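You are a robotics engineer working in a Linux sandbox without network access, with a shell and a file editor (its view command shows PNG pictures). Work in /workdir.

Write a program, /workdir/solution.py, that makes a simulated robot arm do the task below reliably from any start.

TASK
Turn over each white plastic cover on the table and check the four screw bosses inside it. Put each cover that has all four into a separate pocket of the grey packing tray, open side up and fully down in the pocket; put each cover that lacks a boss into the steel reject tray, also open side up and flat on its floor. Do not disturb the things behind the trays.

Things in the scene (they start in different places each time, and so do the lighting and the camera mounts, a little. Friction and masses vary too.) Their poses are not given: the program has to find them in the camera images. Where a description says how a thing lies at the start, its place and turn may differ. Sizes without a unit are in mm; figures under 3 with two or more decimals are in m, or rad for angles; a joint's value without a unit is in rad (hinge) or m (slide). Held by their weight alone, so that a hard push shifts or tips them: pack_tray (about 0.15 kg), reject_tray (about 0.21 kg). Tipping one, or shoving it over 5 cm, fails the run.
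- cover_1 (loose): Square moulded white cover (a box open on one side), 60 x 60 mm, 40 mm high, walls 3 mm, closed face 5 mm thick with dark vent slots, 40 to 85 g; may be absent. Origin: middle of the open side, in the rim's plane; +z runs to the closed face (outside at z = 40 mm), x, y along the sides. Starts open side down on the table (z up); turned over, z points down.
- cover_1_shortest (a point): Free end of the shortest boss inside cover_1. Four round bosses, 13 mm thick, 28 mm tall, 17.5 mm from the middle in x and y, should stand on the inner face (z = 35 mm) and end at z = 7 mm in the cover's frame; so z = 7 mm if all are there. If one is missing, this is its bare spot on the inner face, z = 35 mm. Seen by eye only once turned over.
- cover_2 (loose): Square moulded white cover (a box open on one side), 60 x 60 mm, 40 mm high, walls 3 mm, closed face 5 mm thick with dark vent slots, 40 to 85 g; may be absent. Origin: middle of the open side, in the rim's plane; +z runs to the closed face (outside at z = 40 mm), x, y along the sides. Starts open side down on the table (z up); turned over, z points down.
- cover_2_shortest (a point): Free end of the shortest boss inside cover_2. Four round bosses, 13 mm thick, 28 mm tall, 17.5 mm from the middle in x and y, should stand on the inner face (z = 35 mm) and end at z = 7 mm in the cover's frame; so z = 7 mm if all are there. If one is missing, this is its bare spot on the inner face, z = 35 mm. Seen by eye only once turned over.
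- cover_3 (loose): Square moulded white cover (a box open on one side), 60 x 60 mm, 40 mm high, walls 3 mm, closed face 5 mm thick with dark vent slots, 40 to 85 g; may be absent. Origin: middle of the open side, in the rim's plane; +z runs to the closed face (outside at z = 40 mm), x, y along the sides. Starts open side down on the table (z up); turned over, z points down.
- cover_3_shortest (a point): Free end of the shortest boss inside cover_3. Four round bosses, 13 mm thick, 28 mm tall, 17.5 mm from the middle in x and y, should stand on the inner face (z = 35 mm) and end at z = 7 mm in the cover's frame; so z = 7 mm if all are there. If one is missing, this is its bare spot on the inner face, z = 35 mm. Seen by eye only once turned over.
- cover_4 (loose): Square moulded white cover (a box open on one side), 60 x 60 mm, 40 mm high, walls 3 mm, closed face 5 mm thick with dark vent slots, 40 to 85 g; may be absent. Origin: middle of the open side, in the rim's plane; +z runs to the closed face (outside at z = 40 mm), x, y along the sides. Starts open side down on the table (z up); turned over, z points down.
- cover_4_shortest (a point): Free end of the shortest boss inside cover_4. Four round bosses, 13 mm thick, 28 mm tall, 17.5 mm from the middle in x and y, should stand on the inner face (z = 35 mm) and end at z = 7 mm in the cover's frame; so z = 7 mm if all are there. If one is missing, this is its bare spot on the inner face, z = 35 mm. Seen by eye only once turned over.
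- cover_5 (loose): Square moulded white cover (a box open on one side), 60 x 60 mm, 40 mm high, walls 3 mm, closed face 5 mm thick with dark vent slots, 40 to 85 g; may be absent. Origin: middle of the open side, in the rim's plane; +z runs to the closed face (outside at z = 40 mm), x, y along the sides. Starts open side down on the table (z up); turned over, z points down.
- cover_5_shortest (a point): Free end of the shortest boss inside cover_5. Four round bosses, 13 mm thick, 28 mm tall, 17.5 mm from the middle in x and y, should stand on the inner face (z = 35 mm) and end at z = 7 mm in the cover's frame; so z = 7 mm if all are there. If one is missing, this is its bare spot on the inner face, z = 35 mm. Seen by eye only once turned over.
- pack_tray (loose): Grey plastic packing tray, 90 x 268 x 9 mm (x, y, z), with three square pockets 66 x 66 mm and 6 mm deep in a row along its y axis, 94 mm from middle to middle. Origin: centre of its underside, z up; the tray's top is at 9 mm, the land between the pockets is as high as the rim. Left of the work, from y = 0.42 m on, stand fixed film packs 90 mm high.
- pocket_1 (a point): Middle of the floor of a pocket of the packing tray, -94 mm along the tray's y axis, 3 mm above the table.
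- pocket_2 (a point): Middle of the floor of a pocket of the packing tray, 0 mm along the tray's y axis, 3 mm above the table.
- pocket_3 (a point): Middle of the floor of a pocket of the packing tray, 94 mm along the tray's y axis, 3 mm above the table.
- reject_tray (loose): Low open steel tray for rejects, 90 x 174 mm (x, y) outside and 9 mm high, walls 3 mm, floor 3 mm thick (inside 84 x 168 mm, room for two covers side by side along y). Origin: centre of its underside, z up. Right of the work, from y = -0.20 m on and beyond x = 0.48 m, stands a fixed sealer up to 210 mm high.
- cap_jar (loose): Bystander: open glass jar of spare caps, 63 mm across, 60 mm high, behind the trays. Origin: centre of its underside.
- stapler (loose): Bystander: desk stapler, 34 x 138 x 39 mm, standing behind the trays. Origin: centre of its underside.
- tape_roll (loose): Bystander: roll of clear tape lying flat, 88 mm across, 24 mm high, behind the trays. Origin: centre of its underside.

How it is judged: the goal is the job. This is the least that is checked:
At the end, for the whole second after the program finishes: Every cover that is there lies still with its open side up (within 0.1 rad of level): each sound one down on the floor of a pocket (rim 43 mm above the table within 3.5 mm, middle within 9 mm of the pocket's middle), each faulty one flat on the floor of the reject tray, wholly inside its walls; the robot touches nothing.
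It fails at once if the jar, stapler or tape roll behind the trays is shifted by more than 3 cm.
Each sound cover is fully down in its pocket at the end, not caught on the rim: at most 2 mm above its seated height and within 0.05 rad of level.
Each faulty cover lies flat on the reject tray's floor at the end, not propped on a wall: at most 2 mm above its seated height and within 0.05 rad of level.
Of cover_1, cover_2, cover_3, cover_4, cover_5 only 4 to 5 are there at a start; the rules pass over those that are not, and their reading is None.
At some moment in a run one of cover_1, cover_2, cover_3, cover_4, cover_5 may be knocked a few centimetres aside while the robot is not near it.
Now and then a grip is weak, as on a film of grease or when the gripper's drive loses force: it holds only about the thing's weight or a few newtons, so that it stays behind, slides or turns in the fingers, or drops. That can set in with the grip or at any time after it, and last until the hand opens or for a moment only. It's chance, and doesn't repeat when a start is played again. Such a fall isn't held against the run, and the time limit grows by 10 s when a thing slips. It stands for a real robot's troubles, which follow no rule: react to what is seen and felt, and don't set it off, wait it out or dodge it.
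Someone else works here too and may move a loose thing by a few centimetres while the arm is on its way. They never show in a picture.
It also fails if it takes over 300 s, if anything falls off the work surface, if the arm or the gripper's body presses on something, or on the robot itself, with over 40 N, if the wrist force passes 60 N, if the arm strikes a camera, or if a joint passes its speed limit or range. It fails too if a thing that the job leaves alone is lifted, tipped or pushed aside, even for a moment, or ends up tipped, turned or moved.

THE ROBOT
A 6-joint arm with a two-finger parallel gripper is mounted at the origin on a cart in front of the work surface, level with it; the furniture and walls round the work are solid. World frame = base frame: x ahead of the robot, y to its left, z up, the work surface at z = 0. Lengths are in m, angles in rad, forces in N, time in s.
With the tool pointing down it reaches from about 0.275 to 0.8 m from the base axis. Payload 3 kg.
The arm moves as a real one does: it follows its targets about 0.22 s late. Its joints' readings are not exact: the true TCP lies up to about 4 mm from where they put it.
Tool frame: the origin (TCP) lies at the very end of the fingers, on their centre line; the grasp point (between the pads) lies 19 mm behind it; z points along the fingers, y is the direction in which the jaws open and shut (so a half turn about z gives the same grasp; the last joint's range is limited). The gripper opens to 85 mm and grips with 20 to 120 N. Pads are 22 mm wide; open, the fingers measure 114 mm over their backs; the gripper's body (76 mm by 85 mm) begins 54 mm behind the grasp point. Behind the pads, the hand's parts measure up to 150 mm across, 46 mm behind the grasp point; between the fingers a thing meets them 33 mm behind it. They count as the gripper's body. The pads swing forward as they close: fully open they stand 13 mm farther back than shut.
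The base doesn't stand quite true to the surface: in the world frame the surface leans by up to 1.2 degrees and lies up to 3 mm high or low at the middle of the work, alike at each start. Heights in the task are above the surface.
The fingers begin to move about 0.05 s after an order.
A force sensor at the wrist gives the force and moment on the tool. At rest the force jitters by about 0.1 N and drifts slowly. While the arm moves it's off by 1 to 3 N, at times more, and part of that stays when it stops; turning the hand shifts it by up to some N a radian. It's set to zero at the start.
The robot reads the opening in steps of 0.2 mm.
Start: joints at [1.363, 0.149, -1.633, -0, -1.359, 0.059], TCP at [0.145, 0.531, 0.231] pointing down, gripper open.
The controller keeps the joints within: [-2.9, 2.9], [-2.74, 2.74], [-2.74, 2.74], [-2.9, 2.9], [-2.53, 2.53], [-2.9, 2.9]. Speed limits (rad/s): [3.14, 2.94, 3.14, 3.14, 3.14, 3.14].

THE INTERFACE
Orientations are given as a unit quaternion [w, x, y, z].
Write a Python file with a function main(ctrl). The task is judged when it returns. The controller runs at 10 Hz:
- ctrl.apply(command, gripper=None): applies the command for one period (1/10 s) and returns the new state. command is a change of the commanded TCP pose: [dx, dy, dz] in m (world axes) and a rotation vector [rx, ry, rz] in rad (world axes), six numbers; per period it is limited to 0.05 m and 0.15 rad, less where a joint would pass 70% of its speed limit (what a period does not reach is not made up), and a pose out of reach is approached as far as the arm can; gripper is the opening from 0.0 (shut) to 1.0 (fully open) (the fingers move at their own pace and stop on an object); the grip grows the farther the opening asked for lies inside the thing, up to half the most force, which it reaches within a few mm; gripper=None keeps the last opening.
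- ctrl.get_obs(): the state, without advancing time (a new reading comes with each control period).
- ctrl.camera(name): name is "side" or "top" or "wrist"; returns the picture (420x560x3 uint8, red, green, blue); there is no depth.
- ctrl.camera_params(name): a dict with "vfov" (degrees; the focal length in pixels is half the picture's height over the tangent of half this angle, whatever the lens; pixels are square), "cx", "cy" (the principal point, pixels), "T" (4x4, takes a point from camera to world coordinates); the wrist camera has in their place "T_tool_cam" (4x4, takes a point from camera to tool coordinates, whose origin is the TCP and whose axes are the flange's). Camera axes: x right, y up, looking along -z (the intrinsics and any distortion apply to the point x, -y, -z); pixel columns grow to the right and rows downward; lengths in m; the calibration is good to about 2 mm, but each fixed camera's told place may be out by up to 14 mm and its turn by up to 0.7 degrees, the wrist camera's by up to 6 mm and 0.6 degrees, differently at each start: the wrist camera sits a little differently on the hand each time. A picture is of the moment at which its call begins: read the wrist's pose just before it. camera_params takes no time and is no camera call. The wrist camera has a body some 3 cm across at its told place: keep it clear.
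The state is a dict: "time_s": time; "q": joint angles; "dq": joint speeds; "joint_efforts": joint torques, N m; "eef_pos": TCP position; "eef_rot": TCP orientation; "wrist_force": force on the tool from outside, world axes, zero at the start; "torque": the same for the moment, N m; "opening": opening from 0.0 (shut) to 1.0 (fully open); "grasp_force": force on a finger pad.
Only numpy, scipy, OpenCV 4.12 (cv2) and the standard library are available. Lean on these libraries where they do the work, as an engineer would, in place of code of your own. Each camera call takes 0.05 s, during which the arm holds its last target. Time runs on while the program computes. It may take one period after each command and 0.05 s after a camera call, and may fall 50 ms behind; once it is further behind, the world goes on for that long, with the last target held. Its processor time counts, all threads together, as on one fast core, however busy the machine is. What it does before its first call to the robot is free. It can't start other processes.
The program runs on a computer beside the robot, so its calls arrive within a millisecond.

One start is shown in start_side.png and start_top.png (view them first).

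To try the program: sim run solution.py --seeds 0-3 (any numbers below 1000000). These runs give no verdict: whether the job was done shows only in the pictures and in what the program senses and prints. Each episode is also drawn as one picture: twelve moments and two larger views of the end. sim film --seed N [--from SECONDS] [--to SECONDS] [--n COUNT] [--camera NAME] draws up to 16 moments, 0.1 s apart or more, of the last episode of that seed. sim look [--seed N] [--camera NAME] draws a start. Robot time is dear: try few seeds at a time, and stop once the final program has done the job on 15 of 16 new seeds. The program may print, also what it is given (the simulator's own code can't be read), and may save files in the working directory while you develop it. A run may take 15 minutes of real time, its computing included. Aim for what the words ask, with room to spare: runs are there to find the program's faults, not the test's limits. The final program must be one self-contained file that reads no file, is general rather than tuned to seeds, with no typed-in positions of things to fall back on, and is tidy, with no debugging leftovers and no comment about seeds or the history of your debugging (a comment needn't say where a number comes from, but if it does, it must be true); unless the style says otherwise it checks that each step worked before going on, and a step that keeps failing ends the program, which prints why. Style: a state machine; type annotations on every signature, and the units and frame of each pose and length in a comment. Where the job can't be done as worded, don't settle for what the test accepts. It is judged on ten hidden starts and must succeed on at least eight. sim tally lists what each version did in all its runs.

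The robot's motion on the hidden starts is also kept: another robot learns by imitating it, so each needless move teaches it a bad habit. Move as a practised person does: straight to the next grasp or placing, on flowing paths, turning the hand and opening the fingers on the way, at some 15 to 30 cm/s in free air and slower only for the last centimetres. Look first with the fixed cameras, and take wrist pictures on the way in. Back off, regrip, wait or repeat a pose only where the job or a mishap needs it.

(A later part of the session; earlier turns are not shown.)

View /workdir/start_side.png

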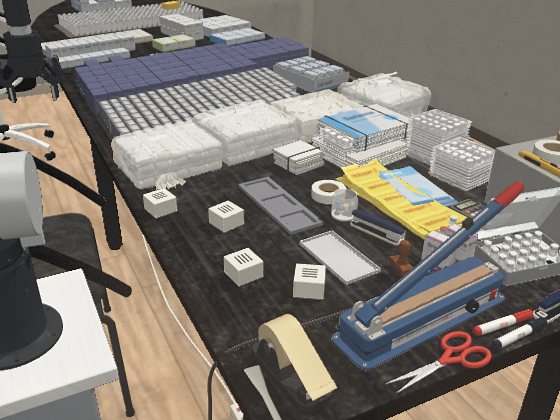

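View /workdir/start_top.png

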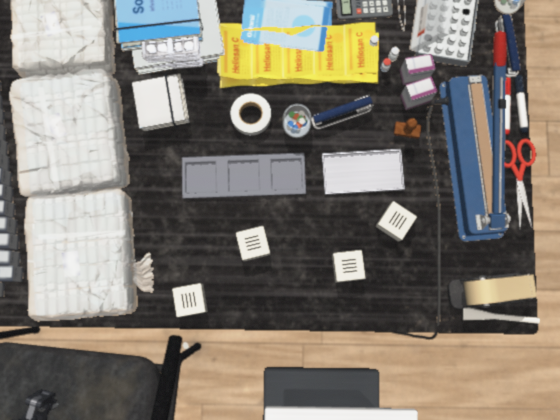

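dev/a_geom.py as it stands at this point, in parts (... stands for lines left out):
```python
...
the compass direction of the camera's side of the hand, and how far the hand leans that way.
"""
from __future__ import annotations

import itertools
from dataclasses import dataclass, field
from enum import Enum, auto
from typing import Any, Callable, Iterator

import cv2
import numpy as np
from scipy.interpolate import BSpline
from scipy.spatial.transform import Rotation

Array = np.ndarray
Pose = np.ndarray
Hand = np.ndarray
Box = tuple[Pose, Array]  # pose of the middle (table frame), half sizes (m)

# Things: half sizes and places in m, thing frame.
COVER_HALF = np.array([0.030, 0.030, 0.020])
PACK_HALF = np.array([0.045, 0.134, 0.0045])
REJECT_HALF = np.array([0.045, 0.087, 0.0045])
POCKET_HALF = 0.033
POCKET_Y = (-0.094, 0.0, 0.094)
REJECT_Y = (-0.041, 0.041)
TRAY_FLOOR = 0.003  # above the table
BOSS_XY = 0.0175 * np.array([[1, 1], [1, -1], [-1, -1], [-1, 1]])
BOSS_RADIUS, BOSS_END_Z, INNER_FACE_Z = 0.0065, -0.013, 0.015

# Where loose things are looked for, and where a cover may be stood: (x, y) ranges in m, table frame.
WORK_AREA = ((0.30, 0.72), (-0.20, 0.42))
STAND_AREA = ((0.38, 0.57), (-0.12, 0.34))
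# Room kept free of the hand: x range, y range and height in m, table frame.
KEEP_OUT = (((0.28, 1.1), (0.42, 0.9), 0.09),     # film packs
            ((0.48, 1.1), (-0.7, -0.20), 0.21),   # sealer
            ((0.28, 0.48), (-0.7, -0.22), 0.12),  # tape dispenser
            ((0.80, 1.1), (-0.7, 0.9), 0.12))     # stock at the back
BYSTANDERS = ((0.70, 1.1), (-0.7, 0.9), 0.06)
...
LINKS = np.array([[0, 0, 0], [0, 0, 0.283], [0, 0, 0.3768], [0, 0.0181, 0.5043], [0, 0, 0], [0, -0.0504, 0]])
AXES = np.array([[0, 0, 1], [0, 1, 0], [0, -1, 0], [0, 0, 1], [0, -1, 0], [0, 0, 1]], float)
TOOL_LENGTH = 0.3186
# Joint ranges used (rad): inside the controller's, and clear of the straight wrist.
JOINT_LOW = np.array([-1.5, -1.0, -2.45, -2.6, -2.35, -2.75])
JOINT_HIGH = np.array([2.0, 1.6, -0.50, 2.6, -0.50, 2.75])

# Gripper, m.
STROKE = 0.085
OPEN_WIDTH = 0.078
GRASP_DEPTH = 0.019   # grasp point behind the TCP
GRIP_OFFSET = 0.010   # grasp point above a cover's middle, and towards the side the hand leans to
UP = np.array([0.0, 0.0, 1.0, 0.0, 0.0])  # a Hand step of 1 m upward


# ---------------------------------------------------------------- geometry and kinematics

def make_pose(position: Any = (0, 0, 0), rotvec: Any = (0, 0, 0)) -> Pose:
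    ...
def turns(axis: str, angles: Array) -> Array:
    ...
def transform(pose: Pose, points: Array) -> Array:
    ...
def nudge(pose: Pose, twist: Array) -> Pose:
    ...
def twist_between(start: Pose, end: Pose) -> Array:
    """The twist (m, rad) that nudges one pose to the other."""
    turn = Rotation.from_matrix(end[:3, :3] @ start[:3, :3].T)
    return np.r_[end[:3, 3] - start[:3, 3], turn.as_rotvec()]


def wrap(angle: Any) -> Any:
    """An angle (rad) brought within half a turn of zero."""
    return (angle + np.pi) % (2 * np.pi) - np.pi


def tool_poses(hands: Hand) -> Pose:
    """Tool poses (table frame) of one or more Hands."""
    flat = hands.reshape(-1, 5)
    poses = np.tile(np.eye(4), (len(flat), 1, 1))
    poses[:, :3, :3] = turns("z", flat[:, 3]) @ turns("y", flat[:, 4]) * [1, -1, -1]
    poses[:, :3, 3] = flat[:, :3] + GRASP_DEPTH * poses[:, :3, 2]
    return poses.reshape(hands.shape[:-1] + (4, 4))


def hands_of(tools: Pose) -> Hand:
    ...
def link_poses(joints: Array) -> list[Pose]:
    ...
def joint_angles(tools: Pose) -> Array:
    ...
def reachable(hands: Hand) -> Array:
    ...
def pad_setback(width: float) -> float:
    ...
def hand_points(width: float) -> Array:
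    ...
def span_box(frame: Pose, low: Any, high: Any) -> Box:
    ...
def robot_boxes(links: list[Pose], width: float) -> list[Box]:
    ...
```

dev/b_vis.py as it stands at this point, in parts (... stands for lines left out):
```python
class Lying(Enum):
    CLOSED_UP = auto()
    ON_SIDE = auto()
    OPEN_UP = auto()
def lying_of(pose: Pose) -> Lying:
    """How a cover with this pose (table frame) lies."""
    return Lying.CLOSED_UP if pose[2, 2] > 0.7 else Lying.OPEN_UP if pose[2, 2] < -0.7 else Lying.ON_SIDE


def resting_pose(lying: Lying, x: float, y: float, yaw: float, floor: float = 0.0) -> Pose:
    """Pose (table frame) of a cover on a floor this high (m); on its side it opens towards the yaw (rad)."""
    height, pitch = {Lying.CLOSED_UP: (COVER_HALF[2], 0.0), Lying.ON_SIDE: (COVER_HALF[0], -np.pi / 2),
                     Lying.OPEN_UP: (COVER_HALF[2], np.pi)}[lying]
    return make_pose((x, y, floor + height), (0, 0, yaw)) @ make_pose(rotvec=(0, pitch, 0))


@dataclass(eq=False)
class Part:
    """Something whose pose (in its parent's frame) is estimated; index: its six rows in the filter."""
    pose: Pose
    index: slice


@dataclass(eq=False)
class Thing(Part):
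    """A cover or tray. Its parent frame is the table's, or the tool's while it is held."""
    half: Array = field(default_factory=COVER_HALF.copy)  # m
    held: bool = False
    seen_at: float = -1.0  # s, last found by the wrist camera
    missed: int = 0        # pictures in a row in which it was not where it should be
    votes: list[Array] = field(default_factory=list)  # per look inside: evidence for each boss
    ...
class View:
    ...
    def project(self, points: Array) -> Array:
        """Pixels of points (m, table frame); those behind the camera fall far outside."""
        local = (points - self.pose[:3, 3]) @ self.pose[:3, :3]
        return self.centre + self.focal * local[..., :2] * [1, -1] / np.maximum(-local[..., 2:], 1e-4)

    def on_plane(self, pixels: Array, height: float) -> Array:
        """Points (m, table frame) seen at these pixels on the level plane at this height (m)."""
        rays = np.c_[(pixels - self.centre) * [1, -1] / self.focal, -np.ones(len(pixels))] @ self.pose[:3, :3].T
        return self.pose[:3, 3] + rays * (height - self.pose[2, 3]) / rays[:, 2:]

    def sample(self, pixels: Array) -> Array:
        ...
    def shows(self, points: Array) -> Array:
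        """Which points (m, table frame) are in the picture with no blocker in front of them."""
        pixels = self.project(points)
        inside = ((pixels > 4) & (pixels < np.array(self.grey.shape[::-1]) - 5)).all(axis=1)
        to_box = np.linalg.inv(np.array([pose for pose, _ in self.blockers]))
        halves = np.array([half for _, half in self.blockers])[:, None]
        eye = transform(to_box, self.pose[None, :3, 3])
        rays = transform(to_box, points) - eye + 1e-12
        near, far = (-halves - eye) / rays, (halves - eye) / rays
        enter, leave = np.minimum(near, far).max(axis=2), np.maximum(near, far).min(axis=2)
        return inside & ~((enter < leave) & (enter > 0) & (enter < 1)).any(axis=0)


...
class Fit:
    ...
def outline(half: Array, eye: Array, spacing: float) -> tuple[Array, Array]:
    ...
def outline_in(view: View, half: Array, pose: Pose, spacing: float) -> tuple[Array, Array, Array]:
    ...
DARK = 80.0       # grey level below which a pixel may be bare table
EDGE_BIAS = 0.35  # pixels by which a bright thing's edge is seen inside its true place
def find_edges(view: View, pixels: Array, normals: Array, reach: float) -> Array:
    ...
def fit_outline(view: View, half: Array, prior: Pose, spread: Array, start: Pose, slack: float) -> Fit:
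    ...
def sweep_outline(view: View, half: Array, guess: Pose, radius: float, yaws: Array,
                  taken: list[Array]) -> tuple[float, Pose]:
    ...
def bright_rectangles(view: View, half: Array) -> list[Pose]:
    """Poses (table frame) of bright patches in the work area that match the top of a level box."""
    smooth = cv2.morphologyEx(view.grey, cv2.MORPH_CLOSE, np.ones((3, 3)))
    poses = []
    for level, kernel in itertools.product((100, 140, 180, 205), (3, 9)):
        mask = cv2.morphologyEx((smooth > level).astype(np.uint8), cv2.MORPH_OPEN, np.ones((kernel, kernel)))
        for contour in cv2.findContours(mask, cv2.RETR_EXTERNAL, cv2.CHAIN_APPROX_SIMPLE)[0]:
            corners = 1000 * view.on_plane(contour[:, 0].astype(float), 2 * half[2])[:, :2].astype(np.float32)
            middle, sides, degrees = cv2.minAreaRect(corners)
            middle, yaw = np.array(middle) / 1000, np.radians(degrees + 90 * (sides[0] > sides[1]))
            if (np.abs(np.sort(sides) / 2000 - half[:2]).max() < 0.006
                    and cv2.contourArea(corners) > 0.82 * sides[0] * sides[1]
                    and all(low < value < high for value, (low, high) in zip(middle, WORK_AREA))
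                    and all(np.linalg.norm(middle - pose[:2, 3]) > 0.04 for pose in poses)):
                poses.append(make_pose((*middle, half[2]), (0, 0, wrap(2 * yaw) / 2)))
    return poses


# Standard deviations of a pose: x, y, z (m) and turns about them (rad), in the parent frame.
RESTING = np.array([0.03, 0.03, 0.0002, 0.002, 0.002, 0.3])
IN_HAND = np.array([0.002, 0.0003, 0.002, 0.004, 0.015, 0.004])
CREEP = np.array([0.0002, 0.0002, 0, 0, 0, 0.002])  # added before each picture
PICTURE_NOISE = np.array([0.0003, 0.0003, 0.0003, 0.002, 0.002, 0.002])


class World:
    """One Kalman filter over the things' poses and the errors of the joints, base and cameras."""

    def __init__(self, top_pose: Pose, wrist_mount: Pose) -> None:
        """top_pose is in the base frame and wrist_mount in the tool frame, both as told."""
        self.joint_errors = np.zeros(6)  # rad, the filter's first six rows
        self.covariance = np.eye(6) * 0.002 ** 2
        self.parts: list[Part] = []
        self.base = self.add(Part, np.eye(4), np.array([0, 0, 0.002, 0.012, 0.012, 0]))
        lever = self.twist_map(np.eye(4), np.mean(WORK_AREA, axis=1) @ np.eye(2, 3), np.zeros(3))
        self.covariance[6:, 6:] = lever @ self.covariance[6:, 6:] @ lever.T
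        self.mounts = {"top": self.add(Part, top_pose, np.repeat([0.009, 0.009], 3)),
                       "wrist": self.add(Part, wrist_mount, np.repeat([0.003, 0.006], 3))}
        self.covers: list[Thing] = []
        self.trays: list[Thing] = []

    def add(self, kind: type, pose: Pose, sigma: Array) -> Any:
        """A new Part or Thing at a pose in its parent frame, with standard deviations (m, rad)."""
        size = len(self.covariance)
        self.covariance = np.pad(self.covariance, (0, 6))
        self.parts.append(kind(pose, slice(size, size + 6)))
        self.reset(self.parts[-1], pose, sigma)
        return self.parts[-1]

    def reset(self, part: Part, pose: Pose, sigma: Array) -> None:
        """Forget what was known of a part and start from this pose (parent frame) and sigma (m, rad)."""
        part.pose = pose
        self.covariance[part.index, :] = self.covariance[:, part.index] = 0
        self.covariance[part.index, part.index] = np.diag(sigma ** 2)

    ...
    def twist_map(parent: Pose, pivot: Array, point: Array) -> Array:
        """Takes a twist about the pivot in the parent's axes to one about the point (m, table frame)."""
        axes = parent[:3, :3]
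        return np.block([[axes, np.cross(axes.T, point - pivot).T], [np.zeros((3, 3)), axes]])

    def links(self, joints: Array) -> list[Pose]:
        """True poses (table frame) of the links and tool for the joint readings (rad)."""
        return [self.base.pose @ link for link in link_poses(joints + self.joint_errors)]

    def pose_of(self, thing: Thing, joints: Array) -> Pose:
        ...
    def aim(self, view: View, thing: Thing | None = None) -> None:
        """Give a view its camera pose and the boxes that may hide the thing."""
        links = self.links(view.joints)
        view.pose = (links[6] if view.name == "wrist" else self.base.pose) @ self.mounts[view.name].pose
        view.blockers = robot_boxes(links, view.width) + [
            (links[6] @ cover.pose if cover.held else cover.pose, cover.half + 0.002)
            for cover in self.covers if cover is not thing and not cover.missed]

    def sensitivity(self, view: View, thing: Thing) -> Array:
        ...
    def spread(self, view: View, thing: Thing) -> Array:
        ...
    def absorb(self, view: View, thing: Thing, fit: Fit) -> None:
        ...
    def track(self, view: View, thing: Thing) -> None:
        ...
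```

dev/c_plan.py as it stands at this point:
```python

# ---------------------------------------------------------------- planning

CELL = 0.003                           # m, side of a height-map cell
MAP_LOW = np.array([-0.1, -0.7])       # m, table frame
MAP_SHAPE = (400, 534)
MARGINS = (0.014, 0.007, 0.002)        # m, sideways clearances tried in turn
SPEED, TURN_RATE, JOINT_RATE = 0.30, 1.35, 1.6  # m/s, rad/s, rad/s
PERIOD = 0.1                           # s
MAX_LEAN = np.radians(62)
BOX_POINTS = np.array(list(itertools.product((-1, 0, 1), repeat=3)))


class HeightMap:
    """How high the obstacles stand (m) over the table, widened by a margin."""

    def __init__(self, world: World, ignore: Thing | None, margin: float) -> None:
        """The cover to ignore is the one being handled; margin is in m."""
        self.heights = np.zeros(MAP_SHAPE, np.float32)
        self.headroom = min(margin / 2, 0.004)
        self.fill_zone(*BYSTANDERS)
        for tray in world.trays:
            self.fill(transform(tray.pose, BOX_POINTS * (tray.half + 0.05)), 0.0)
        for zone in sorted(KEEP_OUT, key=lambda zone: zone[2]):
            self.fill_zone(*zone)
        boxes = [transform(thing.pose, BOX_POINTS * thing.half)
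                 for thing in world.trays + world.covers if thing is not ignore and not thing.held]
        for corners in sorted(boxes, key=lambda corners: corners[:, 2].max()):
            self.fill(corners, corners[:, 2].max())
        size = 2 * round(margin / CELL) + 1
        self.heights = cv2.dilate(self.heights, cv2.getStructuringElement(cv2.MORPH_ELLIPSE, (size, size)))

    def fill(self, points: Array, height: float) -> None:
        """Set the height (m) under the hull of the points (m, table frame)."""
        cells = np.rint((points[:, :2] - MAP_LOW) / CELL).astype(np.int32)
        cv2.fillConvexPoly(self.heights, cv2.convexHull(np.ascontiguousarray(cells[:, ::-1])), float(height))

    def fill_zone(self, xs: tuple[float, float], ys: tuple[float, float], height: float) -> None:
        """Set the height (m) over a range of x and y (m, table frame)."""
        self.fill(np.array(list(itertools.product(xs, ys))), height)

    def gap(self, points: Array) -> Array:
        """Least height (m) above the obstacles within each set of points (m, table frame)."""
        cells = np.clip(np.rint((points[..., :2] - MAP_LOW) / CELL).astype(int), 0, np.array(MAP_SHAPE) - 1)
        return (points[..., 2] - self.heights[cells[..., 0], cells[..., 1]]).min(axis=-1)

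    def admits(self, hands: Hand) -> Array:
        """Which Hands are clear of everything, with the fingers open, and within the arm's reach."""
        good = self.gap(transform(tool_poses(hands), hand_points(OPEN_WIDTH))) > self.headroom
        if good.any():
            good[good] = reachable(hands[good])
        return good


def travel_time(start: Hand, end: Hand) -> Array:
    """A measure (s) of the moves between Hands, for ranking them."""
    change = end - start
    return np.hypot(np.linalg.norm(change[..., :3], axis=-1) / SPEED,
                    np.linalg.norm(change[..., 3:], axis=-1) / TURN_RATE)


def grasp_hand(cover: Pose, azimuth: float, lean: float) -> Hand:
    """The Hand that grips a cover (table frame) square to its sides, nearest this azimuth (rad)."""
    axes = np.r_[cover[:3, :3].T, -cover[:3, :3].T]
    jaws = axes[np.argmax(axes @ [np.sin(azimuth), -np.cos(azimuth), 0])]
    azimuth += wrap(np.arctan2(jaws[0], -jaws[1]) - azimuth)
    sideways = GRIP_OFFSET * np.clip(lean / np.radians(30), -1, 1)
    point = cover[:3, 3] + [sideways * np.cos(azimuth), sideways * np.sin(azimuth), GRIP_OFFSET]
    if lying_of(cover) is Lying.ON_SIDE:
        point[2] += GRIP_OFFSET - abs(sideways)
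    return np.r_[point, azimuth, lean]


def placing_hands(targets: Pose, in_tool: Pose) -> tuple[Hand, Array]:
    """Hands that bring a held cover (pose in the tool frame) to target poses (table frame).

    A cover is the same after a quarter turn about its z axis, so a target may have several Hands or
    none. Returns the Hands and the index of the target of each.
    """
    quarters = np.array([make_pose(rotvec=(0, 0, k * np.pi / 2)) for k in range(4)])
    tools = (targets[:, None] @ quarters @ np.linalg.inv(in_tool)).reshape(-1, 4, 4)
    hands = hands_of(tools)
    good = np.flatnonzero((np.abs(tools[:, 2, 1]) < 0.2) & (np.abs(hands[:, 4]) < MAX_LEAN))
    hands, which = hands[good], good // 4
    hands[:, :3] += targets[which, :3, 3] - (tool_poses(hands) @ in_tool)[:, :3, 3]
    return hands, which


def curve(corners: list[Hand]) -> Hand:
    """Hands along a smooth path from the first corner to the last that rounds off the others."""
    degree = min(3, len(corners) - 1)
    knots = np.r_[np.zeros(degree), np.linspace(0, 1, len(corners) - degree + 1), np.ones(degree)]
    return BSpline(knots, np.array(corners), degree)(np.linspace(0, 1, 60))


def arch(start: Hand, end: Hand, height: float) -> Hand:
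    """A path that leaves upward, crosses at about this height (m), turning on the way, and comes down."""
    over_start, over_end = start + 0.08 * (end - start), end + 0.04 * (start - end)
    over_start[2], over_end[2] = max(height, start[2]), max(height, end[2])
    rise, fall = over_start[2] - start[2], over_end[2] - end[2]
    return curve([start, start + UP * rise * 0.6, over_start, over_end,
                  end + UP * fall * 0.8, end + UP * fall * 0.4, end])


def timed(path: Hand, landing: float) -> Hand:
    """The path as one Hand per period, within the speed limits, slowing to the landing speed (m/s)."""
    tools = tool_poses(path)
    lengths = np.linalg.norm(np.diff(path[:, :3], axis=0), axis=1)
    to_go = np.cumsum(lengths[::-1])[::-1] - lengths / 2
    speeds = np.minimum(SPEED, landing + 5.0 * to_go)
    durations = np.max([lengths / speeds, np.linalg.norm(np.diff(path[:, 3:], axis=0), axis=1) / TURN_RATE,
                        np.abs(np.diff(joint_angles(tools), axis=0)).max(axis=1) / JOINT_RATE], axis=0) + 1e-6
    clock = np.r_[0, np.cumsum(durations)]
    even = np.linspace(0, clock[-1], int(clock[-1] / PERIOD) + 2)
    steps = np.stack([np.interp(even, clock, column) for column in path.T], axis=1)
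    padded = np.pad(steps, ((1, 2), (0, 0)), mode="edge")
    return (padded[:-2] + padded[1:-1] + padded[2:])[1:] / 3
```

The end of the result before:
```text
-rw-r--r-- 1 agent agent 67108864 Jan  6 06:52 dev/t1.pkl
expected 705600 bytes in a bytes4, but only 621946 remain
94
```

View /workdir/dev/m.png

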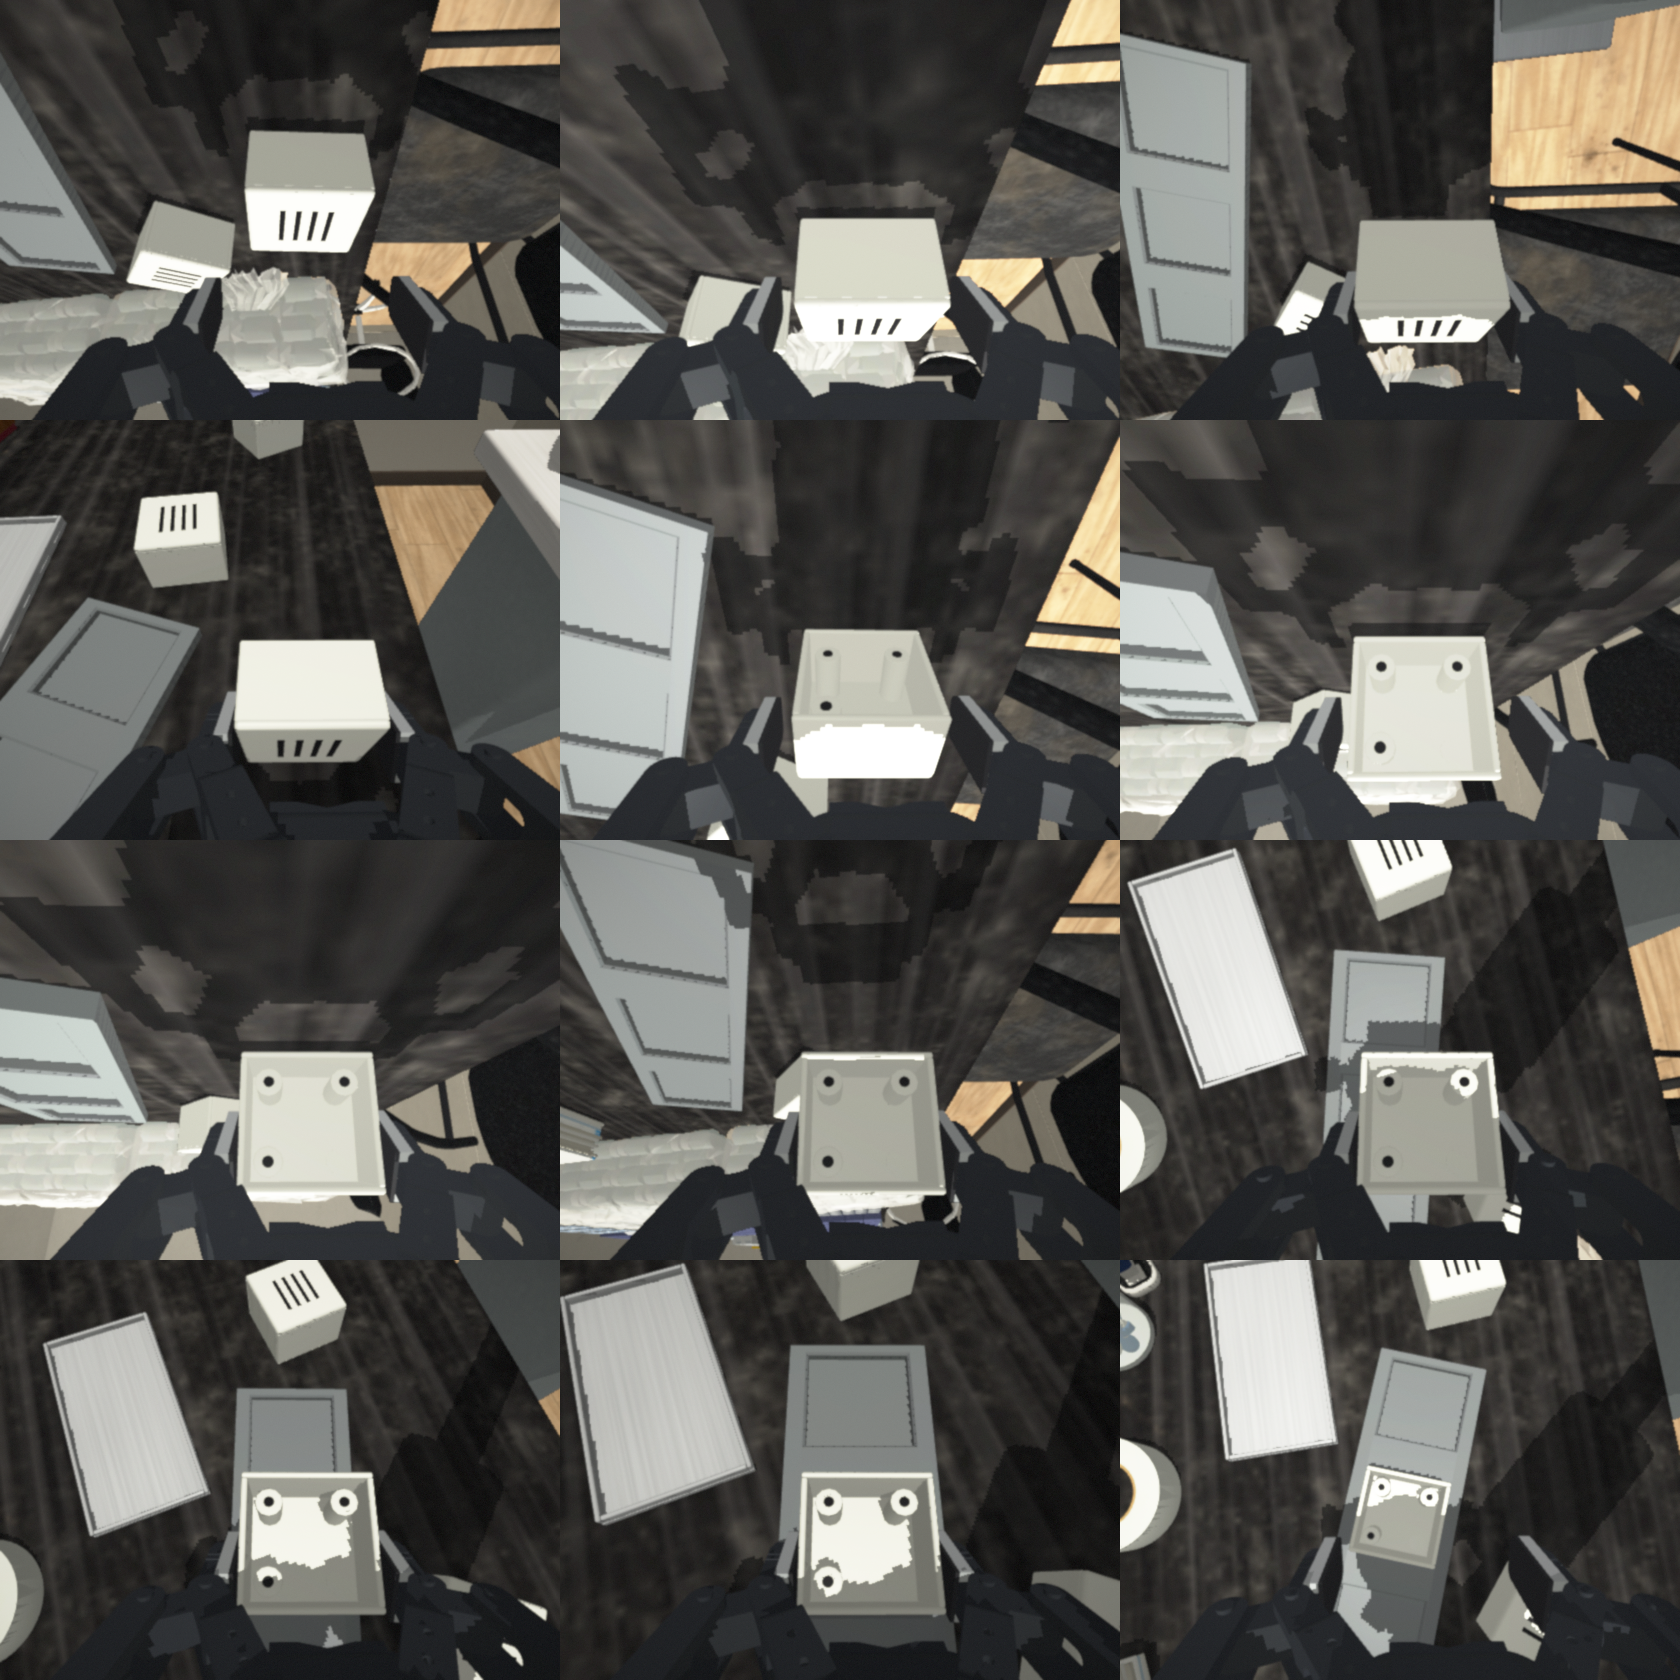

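```bash
cd /workdir; python3 - <<'E'
s=open('dev/a_geom.py').read()
s=s.replace("from scipy.spatial.transform import Rotation\n","from scipy.signal import find_peaks\nfrom scipy.spatial.transform import Rotation\n")
s=s.replace("from typing import Any, Callable, Iterator","from typing import Any, Callable")
s=s.replace('''REJECT_Y = (-0.041, 0.041)
TRAY_FLOOR = 0.003  # above the table
BOSS_XY = 0.0175 * np.array([[1, 1], [1, -1], [-1, -1], [-1, 1]])
BOSS_RADIUS, BOSS_END_Z, INNER_FACE_Z = 0.0065, -0.013, 0.015
''','''REJECT_INSIDE = np.array([0.042, 0.084])
REJECT_Y = (-0.042, 0.042, -0.049, 0.049)  # two seats, then the same two closer to the end walls
TRAY_FLOOR, TRAY_RIM = 0.003, 0.006        # floor above the table, rim above the floor
SQUARE = np.array([[1, 1], [1, -1], [-1, -1], [-1, 1]])
BOSS_ENDS = np.c_[0.0175 * SQUARE, np.full(4, -0.013)]
BOX_POINTS = np.array(list(itertools.product((-1, 0, 1), repeat=3)))  # times the half sizes
''')
s=s.replace('''    turn = Rotation.from_matrix(end[:3, :3] @ start[:3, :3].T)
    return np.r_[end[:3, 3] - start[:3, 3], turn.as_rotvec()]''','''    turn = Rotation.from_matrix(end[:3, :3] @ start[:3, :3].T)
    return np.concatenate([end[:3, 3] - start[:3, 3], turn.as_rotvec()])''')
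s=s.replace('''def tool_poses(''','''def heading(pose: Pose, axis: int = 0) -> float:
    """Compass direction (rad) of one of a pose's axes in its parent frame."""
    return float(np.arctan2(pose[1, axis], pose[0, axis]))


def tool_poses(''')
s=s.replace("GRASP_DEPTH = 0.019 ","SHUT_WIDTH = 0.050    # asked for to grip a cover\nHELD_WIDTH = (0.055, 0.064)  # read while a cover is held\nGRASP_DEPTH = 0.019 ")
open('dev/a_geom.py','w').write(s)
E
cat > dev/b_vis.py <<'E'

class Lying(Enum):
    CLOSED_UP = auto()
    ON_SIDE = auto()
    OPEN_UP = auto()


def lying_of(pose: Pose) -> Lying:
    """How a cover with this pose (table frame) lies."""
    return Lying.CLOSED_UP if pose[2, 2] > 0.7 else Lying.OPEN_UP if pose[2, 2] < -0.7 else Lying.ON_SIDE


def resting_pose(lying: Lying, x: float, y: float, yaw: float, floor: float = 0.0) -> Pose:
    """Pose (table frame) of a cover on a floor this high (m); on its side it opens towards the yaw (rad)."""
    height, pitch = {Lying.CLOSED_UP: (COVER_HALF[2], 0.0), Lying.ON_SIDE: (COVER_HALF[0], -np.pi / 2),
                     Lying.OPEN_UP: (COVER_HALF[2], np.pi)}[lying]
    return make_pose((x, y, floor + height), (0, 0, yaw)) @ make_pose(rotvec=(0, pitch, 0))


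# ---------------------------------------------------------------- vision

DARK = 80.0       # grey level below which a pixel may be bare table
EDGE_BIAS = 0.35  # pixels by which a bright thing's edge is seen inside its true place


@dataclass
class View:
    """A picture with the estimated pose of its camera and what hides things in it (table frame)."""
    name: str
    grey: Array
    focal: float   # pixels
    centre: Array  # pixels
    joints: Array  # rad, as read
    width: float   # m, gripper opening
    time: float    # s
    pose: Pose = field(default_factory=lambda: np.eye(4))
    links: list[Pose] = field(default_factory=list)
    blockers: list[Box] = field(default_factory=list)

    def project(self, points: Array) -> Array:
        """Pixels of points (m, table frame); those behind the camera fall far outside."""
        local = (points - self.pose[:3, 3]) @ self.pose[:3, :3]
        return self.centre + local[..., :2] * (self.focal, -self.focal) / np.maximum(-local[..., 2:], 1e-4)

    def on_plane(self, pixels: Array, height: float) -> Array:
        """Points (m, table frame) seen at these pixels on the level plane at this height (m)."""
        rays = np.c_[(pixels - self.centre) * [1, -1] / self.focal, -np.ones(len(pixels))] @ self.pose[:3, :3].T
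        return self.pose[:3, 3] + rays * (height - self.pose[2, 3]) / rays[:, 2:]

    def eye_in(self, pose: Pose) -> Array:
        """The camera's place (m) in the frame of a pose given in the table frame."""
        return (self.pose[:3, 3] - pose[:3, 3]) @ pose[:3, :3]

    def scale_at(self, pose: Pose) -> float:
        """Pixels per m at a pose (table frame)."""
        return self.focal / float(np.linalg.norm(self.eye_in(pose)))

    def sample(self, pixels: Array, image: Array | None = None) -> Array:
        """Values of the picture, or of an image made from it, at rows of pixels; NaN outside it."""
        return cv2.remap(self.grey if image is None else image, pixels.astype(np.float32), None,
                         cv2.INTER_LINEAR, borderValue=np.nan)

    def shows(self, points: Array) -> Array:
        """Which points (m, table frame) are in the picture with no blocker in front of them."""
        pixels = self.project(points)
        inside = ((pixels > 4) & (pixels < np.array(self.grey.shape[::-1]) - 5)).all(axis=1)
        to_box = np.linalg.inv(np.array([pose for pose, _ in self.blockers]))
        halves = np.array([half for _, half in self.blockers])[:, None]
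        eye = transform(to_box, self.pose[None, :3, 3])
        rays = transform(to_box, points) - eye + 1e-12
        near, far = (-halves - eye) / rays, (halves - eye) / rays
        enter, leave = np.minimum(near, far).max(axis=2), np.maximum(near, far).min(axis=2)
        return inside & ~((enter < leave) & (enter > 0) & (enter < 1)).any(axis=0)


@dataclass
class Fit:
    """A thing matched to a picture."""
    pose: Pose          # table frame
    information: Array  # 6 x 6, on a twist (m, rad) of that pose
    shown: float = 0.0    # share of the outline that is in view
    support: float = 0.0  # share of the outline and screw holes in view that is found where it should be
    hollow: float = 0.0   # share of the outline in view that has the dark table inside it
    holes: int = 0        # screw holes found where they should be


def is_cover(half: Array) -> bool:
    """Whether these half sizes (m) are a cover's."""
    return bool(half[1] == COVER_HALF[1])


def outline(view: View, half: Array, pose: Pose, per_edge: int) -> tuple[Array, Array]:
    """Points along a box's silhouette, and unit tangents that run one way round it (m, table frame)."""
    eye, points, tangents = view.eye_in(pose), [], []
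    for a, (sb, sc) in itertools.product(range(3 if is_cover(half) else 2), SQUARE):
        b, c = (a + 1) % 3, (a + 2) % 3
        front_b, front_c = sb * eye[b] > half[b], sc * eye[c] > half[c]
        if front_b != front_c:
            edge, tangent = np.zeros((2, per_edge, 3))
            edge[:, a] = (half[a] - 0.004) * (np.arange(per_edge) * 2 / (per_edge - 1) - 1)
            edge[:, b], edge[:, c] = sb * half[b], sc * half[c]
            tangent[:, a] = sb * sc * (1 if front_b else -1)
            points.append(edge)
            tangents.append(tangent)
    return transform(pose, np.concatenate(points)), np.concatenate(tangents) @ pose[:3, :3].T


def outward(view: View, points: Array, tangents: Array) -> Array:
    """Outward image normals of an outline (m, table frame)."""
    along = view.project(points + 1e-3 * tangents) - view.project(points)
    return along[:, ::-1] * [-1, 1] / (np.linalg.norm(along, axis=1, keepdims=True) + 1e-9)


def find_edges(view: View, pixels: Array, normals: Array, reach: float, either_way: bool) -> Array:
    """Offset (pixels) along each normal to the best step down in brightness; NaN if none is in reach.

    Steps with a dark outside come first. With either_way, steps up between two bright areas count too.
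    """
    steps = np.arange(-np.ceil(reach) - 3, np.ceil(reach) + 3.1, 0.5)
    profile = view.sample(pixels[:, None] + steps[:, None] * normals[:, None])
    fall, outside, offsets = profile[:, 4:-8] - profile[:, 8:-4], profile[:, 12:], steps[6:-6]
    if either_way:
        fall = np.where(profile[:, :-12] > DARK, np.abs(fall), fall)
    peak = (fall[:, 1:-1] >= fall[:, :-2]) & (fall[:, 1:-1] > fall[:, 2:]) & (fall[:, 1:-1] > 10)
    score = np.nan_to_num(peak * fall[:, 1:-1] / (outside[:, 1:-1] + 10) ** 2)
    rows, best = np.arange(len(pixels)), score.argmax(axis=1) + 1
    before, at, after = (fall[rows, best + k] for k in (-1, 0, 1))
    found = offsets[best] + 0.25 * (before - after) / np.minimum(before - 2 * at + after, -1e-6)
    return np.where(score.max(axis=1) > 0, found + EDGE_BIAS, np.nan)


def bosses_in_view(view: View, pose: Pose) -> Array:
    """Ends (m, cover frame) of those bosses that the camera would see in a sound cover (table frame)."""
    eye = view.eye_in(pose)
    if eye[2] > -0.04 or view.scale_at(pose) < 700:
        return BOSS_ENDS[:0]
    at_rim = BOSS_ENDS + (eye - BOSS_ENDS) * (-COVER_HALF[2] - BOSS_ENDS[0, 2]) / (eye[2] - BOSS_ENDS[0, 2])
    return BOSS_ENDS[(np.abs(at_rim[:, :2]).max(axis=1) < 0.024) & view.shows(transform(pose, BOSS_ENDS))]


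def find_holes(view: View, pose: Pose, ends: Array) -> Array:
    """Pixels of the dark screw hole near each boss end (m, cover frame); NaN where there is none."""
    if not len(ends):
        return np.zeros((0, 2))
    patch = np.c_[np.mgrid[-9:10, -9:10].reshape(2, -1).T * 0.0006, np.zeros(19 * 19)]
    pixels = view.project(transform(pose, ends[:, None] + patch))
    grey = np.nan_to_num(view.sample(pixels), nan=255.0)
    darkest, around = grey.min(axis=1, keepdims=True), np.percentile(grey, 35, axis=1, keepdims=True)
    weights = np.maximum((darkest + around) / 2 - grey, 0) + 1e-9
    middles = (weights[..., None] * pixels).sum(axis=1) / weights.sum(axis=1, keepdims=True)
    return np.where((darkest < 0.62 * around) & (around > 0.8 * DARK), middles, np.nan)


def shows_vents(view: View, pose: Pose) -> bool | None:
    """Whether the square face of a cover (table frame) nearer the camera has vents; None if not in view."""
    eye = view.eye_in(pose)
    face = np.array([0, 0, np.sign(eye[2]) * COVER_HALF[2]])
    lines = transform(pose, face + np.linspace(-0.018, 0.018, 49)[:, None] * np.eye(3)[:2, None])
    facing = (abs(eye[2]) - COVER_HALF[2]) / np.linalg.norm(eye - face)
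    if facing < 0.4 or facing * view.scale_at(pose) < 420 or not view.shows(lines[:, ::8].reshape(-1, 3)).all():
        return None
    return any(len(find_peaks(-line, prominence=0.12 * line.max())[0]) >= 3
               for line in view.sample(view.project(lines)))


def fit_thing(view: View, half: Array, prior: Pose, spread: Array, start: Pose, slack: float) -> Fit:
    """Match a box, and a cover's screw holes, to a view from a start that is out by up to slack (m).

    The prior and the start are poses in the table frame; spread is the prior's covariance (m, rad).
    """
    points, tangents = outline(view, half, start, 10 if is_cover(half) else 20)
    shown = view.shows(points)
    if shown.sum() < 12:
        return Fit(start, np.zeros((6, 6)))
    normals = outward(view, points[shown], tangents[shown])
    ends = bosses_in_view(view, start) if is_cover(half) else BOSS_ENDS[:0]
    model = np.r_[transform(np.linalg.inv(start), points[shown]), np.repeat(ends, 2, axis=0)]
    directions = np.r_[normals, np.tile(np.eye(2), (len(ends), 1))]
    edges = len(normals)
    trust = np.r_[np.full(edges, 2.0), np.full(2 * len(ends), 8.0)]  # per square pixel
    pose, precision = start, np.linalg.inv(spread)
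    widest = max(2.5, slack * view.scale_at(start))
    for reach in np.geomspace(widest, 2.0, 2 + int(np.log2(widest / 2.5))):
        points = transform(pose, model)
        pixels = view.project(points)
        offsets = np.r_[find_edges(view, pixels[:edges], normals, reach, is_cover(half)),
                        (find_holes(view, pose, ends) - pixels[edges::2]).ravel()]
        found, offsets = np.isfinite(offsets), np.nan_to_num(offsets)
        slope = ((view.project(points + 1e-5 * np.eye(3)[:, None]) - pixels) * directions).sum(axis=2).T / 1e-5
        jacobian = np.c_[slope, np.cross(points - pose[:3, 3], slope)]
        step, pull = np.zeros(6), precision @ twist_between(pose, prior)
        for scale in (1.5 * reach, reach, reach / 2, reach / 3):
            weights = trust * found / (1 + ((offsets - jacobian @ step) / scale) ** 2) ** 2
            information = (jacobian.T * weights) @ jacobian
            step = np.linalg.solve(information + precision, jacobian.T @ (weights * offsets) + pull)
        pose = nudge(pose, step)
    agrees = found & (np.abs(offsets - jacobian @ step) < 1.2)
    holes = int(agrees[edges:].reshape(-1, 2).all(axis=1).sum())
    expected_holes = max(holes, len(ends) - 1)
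    support = (agrees[:edges].sum() + 15 * holes) / (edges + 15 * expected_holes)
    dark_inside = view.sample((pixels[:edges] - 3 * normals)[None])[0] < (DARK if is_cover(half) else 0.7 * DARK)
    return Fit(pose, information, shown.mean(), support, np.mean(dark_inside & ~agrees[:edges]), holes)


def sweep(view: View, half: Array, guess: Pose, plane: Array, radius: float, angles: Array,
          taken: list[Array]) -> list[Pose]:
    """The likeliest poses among slides (up to the radius, m) and turns (rad) of a guess in a plane.

    The plane's columns are its two axes and its normal. Places next to the taken ones (m) are passed
    over. Everything is in the table frame.
    """
    grid = np.mgrid[-radius:radius + 1e-6:0.004, -radius:radius + 1e-6:0.004].reshape(2, -1).T
    shifts = grid[np.linalg.norm(grid, axis=1) <= radius] @ plane[:, :2].T
    for place in taken:
        shifts = shifts[np.linalg.norm((guess[:3, 3] + shifts - place)[:, :2], axis=1) > 0.042]
    if not len(shifts):
        return []
    gap, ranked, spots = max(2.0, 0.003 * view.scale_at(guess)), [], None
    for angle in angles:
        pose = nudge(guess, np.r_[0, 0, 0, angle * plane[:, 2]])
        points, tangents = outline(view, half, pose, 3 if is_cover(half) else 7)
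        pixels, normals = view.project(points + shifts[:, None]), outward(view, points, tangents)
        inner, outer = view.sample(pixels - gap * normals), view.sample(pixels + gap * normals)
        contrast = np.log((inner + 10) / (outer + 10))
        if is_cover(half):
            contrast = np.where(inner > DARK, np.abs(contrast), -0.2)
        scores = np.nan_to_num(np.clip(contrast, -0.3, 0.5)).mean(axis=1)
        if is_cover(half) and len(bosses_in_view(view, pose)) >= 3:
            spots = dark_spots(view, view.scale_at(guess)) if spots is None else spots
            ends = view.project(transform(pose, BOSS_ENDS) + shifts[:, None])
            scores += np.sort(np.nan_to_num(view.sample(ends, spots)), axis=1)[:, 1]
        ranked.append((scores.max(), nudge(pose, np.r_[shifts[scores.argmax()], 0, 0, 0])))
    return [pose for _, pose in sorted(ranked, key=lambda entry: -entry[0])[:2]]


def dark_spots(view: View, scale: float) -> Array:
    """An image that is high near dark marks of a screw hole's size on white; scale in pixels per m."""
    kernel = np.ones((2 * int(0.004 * scale) + 1,) * 2)
    around = cv2.morphologyEx(view.grey, cv2.MORPH_CLOSE, kernel)
    depth = np.where(around > DARK, 1 - view.grey / (around + 1), 0).astype(np.float32)
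    return cv2.dilate(depth, np.ones((2 * int(0.002 * scale) + 1,) * 2))


def bright_rectangles(view: View, half: Array) -> list[Pose]:
    """Poses (table frame) of bright patches in the work area that match the top of a level box."""
    smooth = cv2.morphologyEx(view.grey, cv2.MORPH_CLOSE, np.ones((3, 3)))
    poses = []
    for level, kernel in itertools.product((100, 140, 180, 205), (3, 11)):
        mask = cv2.morphologyEx((smooth > level).astype(np.uint8), cv2.MORPH_OPEN, np.ones((kernel, kernel)))
        for contour in cv2.findContours(mask, cv2.RETR_EXTERNAL, cv2.CHAIN_APPROX_SIMPLE)[0]:
            corners = 1000 * view.on_plane(contour[:, 0].astype(float), 2 * half[2])[:, :2].astype(np.float32)
            middle, sides, degrees = cv2.minAreaRect(corners)
            middle, yaw = np.array(middle) / 1000, np.radians(degrees + 90 * (sides[0] > sides[1]))
            if (np.abs(np.sort(sides) / 2000 - half[:2]).max() < 0.006
                    and cv2.contourArea(corners) > 0.82 * sides[0] * sides[1]
                    and all(low < value < high for value, (low, high) in zip(middle, WORK_AREA))
                    and all(np.linalg.norm(middle - pose[:2, 3]) > 0.04 for pose in poses)):
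                poses.append(make_pose((*middle, half[2]), (0, 0, wrap(2 * yaw) / 2)))
    return poses


# ---------------------------------------------------------------- estimation

# Standard deviations of a pose: x, y, z (m) and turns about them (rad), in the parent frame.
ON_TABLE = np.array([0.02, 0.02, 0.0002, 0.002, 0.002, 0.3])
MAYBE_PROPPED = np.array([0.02, 0.02, 0.003, 0.07, 0.07, 0.3])
RELEASED = np.array([0.001, 0.001, 0.001, 0.02, 0.02, 0.015])
GRIPPED = np.array([0.002, 0.0003, 0.002, 0.004, 0.02, 0.004])
SLIPPED = np.array([0.01, 0.0003, 0.01, 0.004, 0.2, 0.004])
CREEP = np.array([0.0002, 0.0002, 0, 0, 0, 0.002])         # added before each picture
CREEP_HELD = np.array([0.0002, 0, 0.0002, 0, 0.004, 0])
PICTURE_NOISE = np.array([0.0003, 0.0003, 0.0003, 0.002, 0.002, 0.002])
SURPRISE = 30.0  # squared Mahalanobis distance beyond which a thing has moved


@dataclass(eq=False)
class Part:
    """Something whose pose in its parent's frame is estimated; index: its six rows in the filter."""
    pose: Pose
    index: slice


@dataclass(eq=False)
class Thing(Part):
    """A cover or tray. Its parent frame is the table's, or the tool's while it is held."""
    half: Array = field(default_factory=COVER_HALF.copy)  # m
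    held: bool = False
    seen_at: float = -1.0  # s, when the wrist camera last found it
    missed: int = 0        # pictures in a row that showed it is not where it should be
    boss_counts: list[int] = field(default_factory=list)  # one per clear look inside
    reaches: int = 0

    @property
    def sound(self) -> bool | None:
        """Whether it has all four bosses; None until the looks inside agree well enough."""
        lead = sum(1 if count == 4 else -1 for count in self.boss_counts)
        return None if abs(lead) < 2 else lead > 0


class World:
    """One Kalman filter over the things' poses and the errors of the joints, base and cameras."""

    def __init__(self, top_pose: Pose, wrist_mount: Pose) -> None:
        """top_pose is in the base frame and wrist_mount in the tool frame, both as told."""
        self.joint_errors = np.zeros(6)  # rad, the filter's first six rows
        self.covariance = np.eye(6) * 0.002 ** 2
        self.parts: list[Part] = []
        self.base = self.add(Part, np.eye(4), np.array([0, 0, 0.002, 0.012, 0.012, 0]))
        lever = self.twist_map(np.eye(4), np.r_[np.mean(WORK_AREA, axis=1), 0], np.zeros(3))
        self.covariance[6:, 6:] = lever @ self.covariance[6:, 6:] @ lever.T
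        self.mounts = {"top": self.add(Part, top_pose, np.repeat([0.009, 0.009], 3)),
                       "wrist": self.add(Part, wrist_mount, np.repeat([0.003, 0.006], 3))}
        self.covers: list[Thing] = []
        self.trays: list[Thing] = []  # the packing tray, then the reject tray

    def add(self, kind: type, pose: Pose, sigma: Array) -> Any:
        """A new Part or Thing at a pose in its parent frame, with standard deviations (m, rad)."""
        size = len(self.covariance)
        self.covariance = np.pad(self.covariance, (0, 6))
        self.parts.append(kind(pose, slice(size, size + 6)))
        self.reset(self.parts[-1], pose, sigma)
        return self.parts[-1]

    def reset(self, part: Part, pose: Pose, sigma: Array) -> None:
        """Forget what was known of a part and start from this pose (parent frame) and sigma (m, rad)."""
        part.pose = pose
        self.covariance[part.index, :] = self.covariance[:, part.index] = 0
        self.covariance[part.index, part.index] = np.diag(sigma ** 2)

    @staticmethod
    def twist_map(parent: Pose, pivot: Array, point: Array) -> Array:
        """Takes a twist about the pivot in the parent's axes to one about the point (m, table frame)."""
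        x, y, z = point - pivot
        result = np.zeros((6, 6))
        result[:3, :3] = result[3:, 3:] = parent[:3, :3]
        result[:3, 3:] = np.array([[0, z, -y], [-z, 0, x], [y, -x, 0]]) @ parent[:3, :3]
        return result

    def links(self, joints: Array) -> list[Pose]:
        """True poses (table frame) of the links and tool for the joint readings (rad)."""
        return [self.base.pose @ link for link in link_poses(joints + self.joint_errors)]

    def aim(self, view: View, thing: Thing | None = None) -> None:
        """Give a view its camera pose and the boxes that may hide the thing."""
        view.links = self.links(view.joints)
        view.pose = (view.links[6] if view.name == "wrist" else self.base.pose) @ self.mounts[view.name].pose
        view.blockers = robot_boxes(view.links, view.width) + [
            (self.parent(view, cover) @ cover.pose, cover.half + 0.002)
            for cover in self.covers if cover is not thing and (cover.held or not cover.missed)]

    @staticmethod
    def parent(view: View, thing: Thing) -> Pose:
        """The thing's parent frame, in the table frame, when the picture was taken."""
        return view.links[6] if thing.held else np.eye(4)

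    def predict(self, view: View, thing: Thing) -> tuple[Pose, Array, Array]:
        """A thing's pose (table frame), its covariance against the camera, and that with the filter's rows."""
        pose = self.parent(view, thing) @ thing.pose
        point, on_wrist = pose[:3, 3], view.name == "wrist"
        rows = np.zeros((6, len(self.covariance)))
        rows[:, thing.index] = self.twist_map(self.parent(view, thing), point, point)
        rows[:, self.mounts[view.name].index] = -self.twist_map(
            view.links[6] if on_wrist else self.base.pose, view.pose[:3, 3], point)
        if not thing.held:
            rows[:, self.base.index] = -self.twist_map(np.eye(4), self.base.pose[:3, 3], point)
        if on_wrist and not thing.held:
            for j, (link, axis) in enumerate(zip(view.links, AXES)):
                rows[:, j] = -self.twist_map(link, link[:3, 3], point)[:, 3:] @ axis
        cross = self.covariance @ rows.T
        return pose, rows @ cross + np.diag(PICTURE_NOISE ** 2), cross

    def absorb(self, view: View, thing: Thing, fit: Fit) -> None:
        """Update the filter with a fit made from its own prediction, and note what the cover shows."""
        if is_cover(thing.half) and len(bosses_in_view(view, fit.pose)) == 4 and view.scale_at(fit.pose) > 1200:
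            count = int(np.isfinite(find_holes(view, fit.pose, BOSS_ENDS)[:, 0]).sum())
            if count >= 2:
                thing.boss_counts.append(count)
        prior, spread, cross = self.predict(view, thing)
        change = cross @ np.linalg.solve(spread, twist_between(prior, fit.pose))
        shrink = cross @ fit.information @ np.linalg.solve(np.eye(6) + spread @ fit.information, cross.T)
        self.covariance -= (shrink + shrink.T) / 2
        self.joint_errors += change[:6]
        for part in self.parts:
            part.pose = nudge(part.pose, change[part.index])
        thing.missed = 0
        if view.name == "wrist":
            thing.seen_at = view.time

    def observe(self, view: View, wanted: tuple[Thing, ...] = ()) -> None:
        """Update everything that a picture shows, the wanted things first and most carefully."""
        for thing in sorted(self.trays + self.covers, key=lambda thing: thing not in wanted):
            if view.name == "wrist" or not thing.held:
                self.track(view, thing, thing in wanted)

    def track(self, view: View, thing: Thing, wanted: bool) -> None:
        """Follow one thing in one picture; if it is not quite where it should be, look for it nearby."""
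        self.aim(view, thing)
        self.covariance[thing.index, thing.index] += np.diag((CREEP_HELD if thing.held else CREEP) ** 2)
        prior, spread, _ = self.predict(view, thing)
        if view.name == "wrist" and view.scale_at(prior) < 650:
            return
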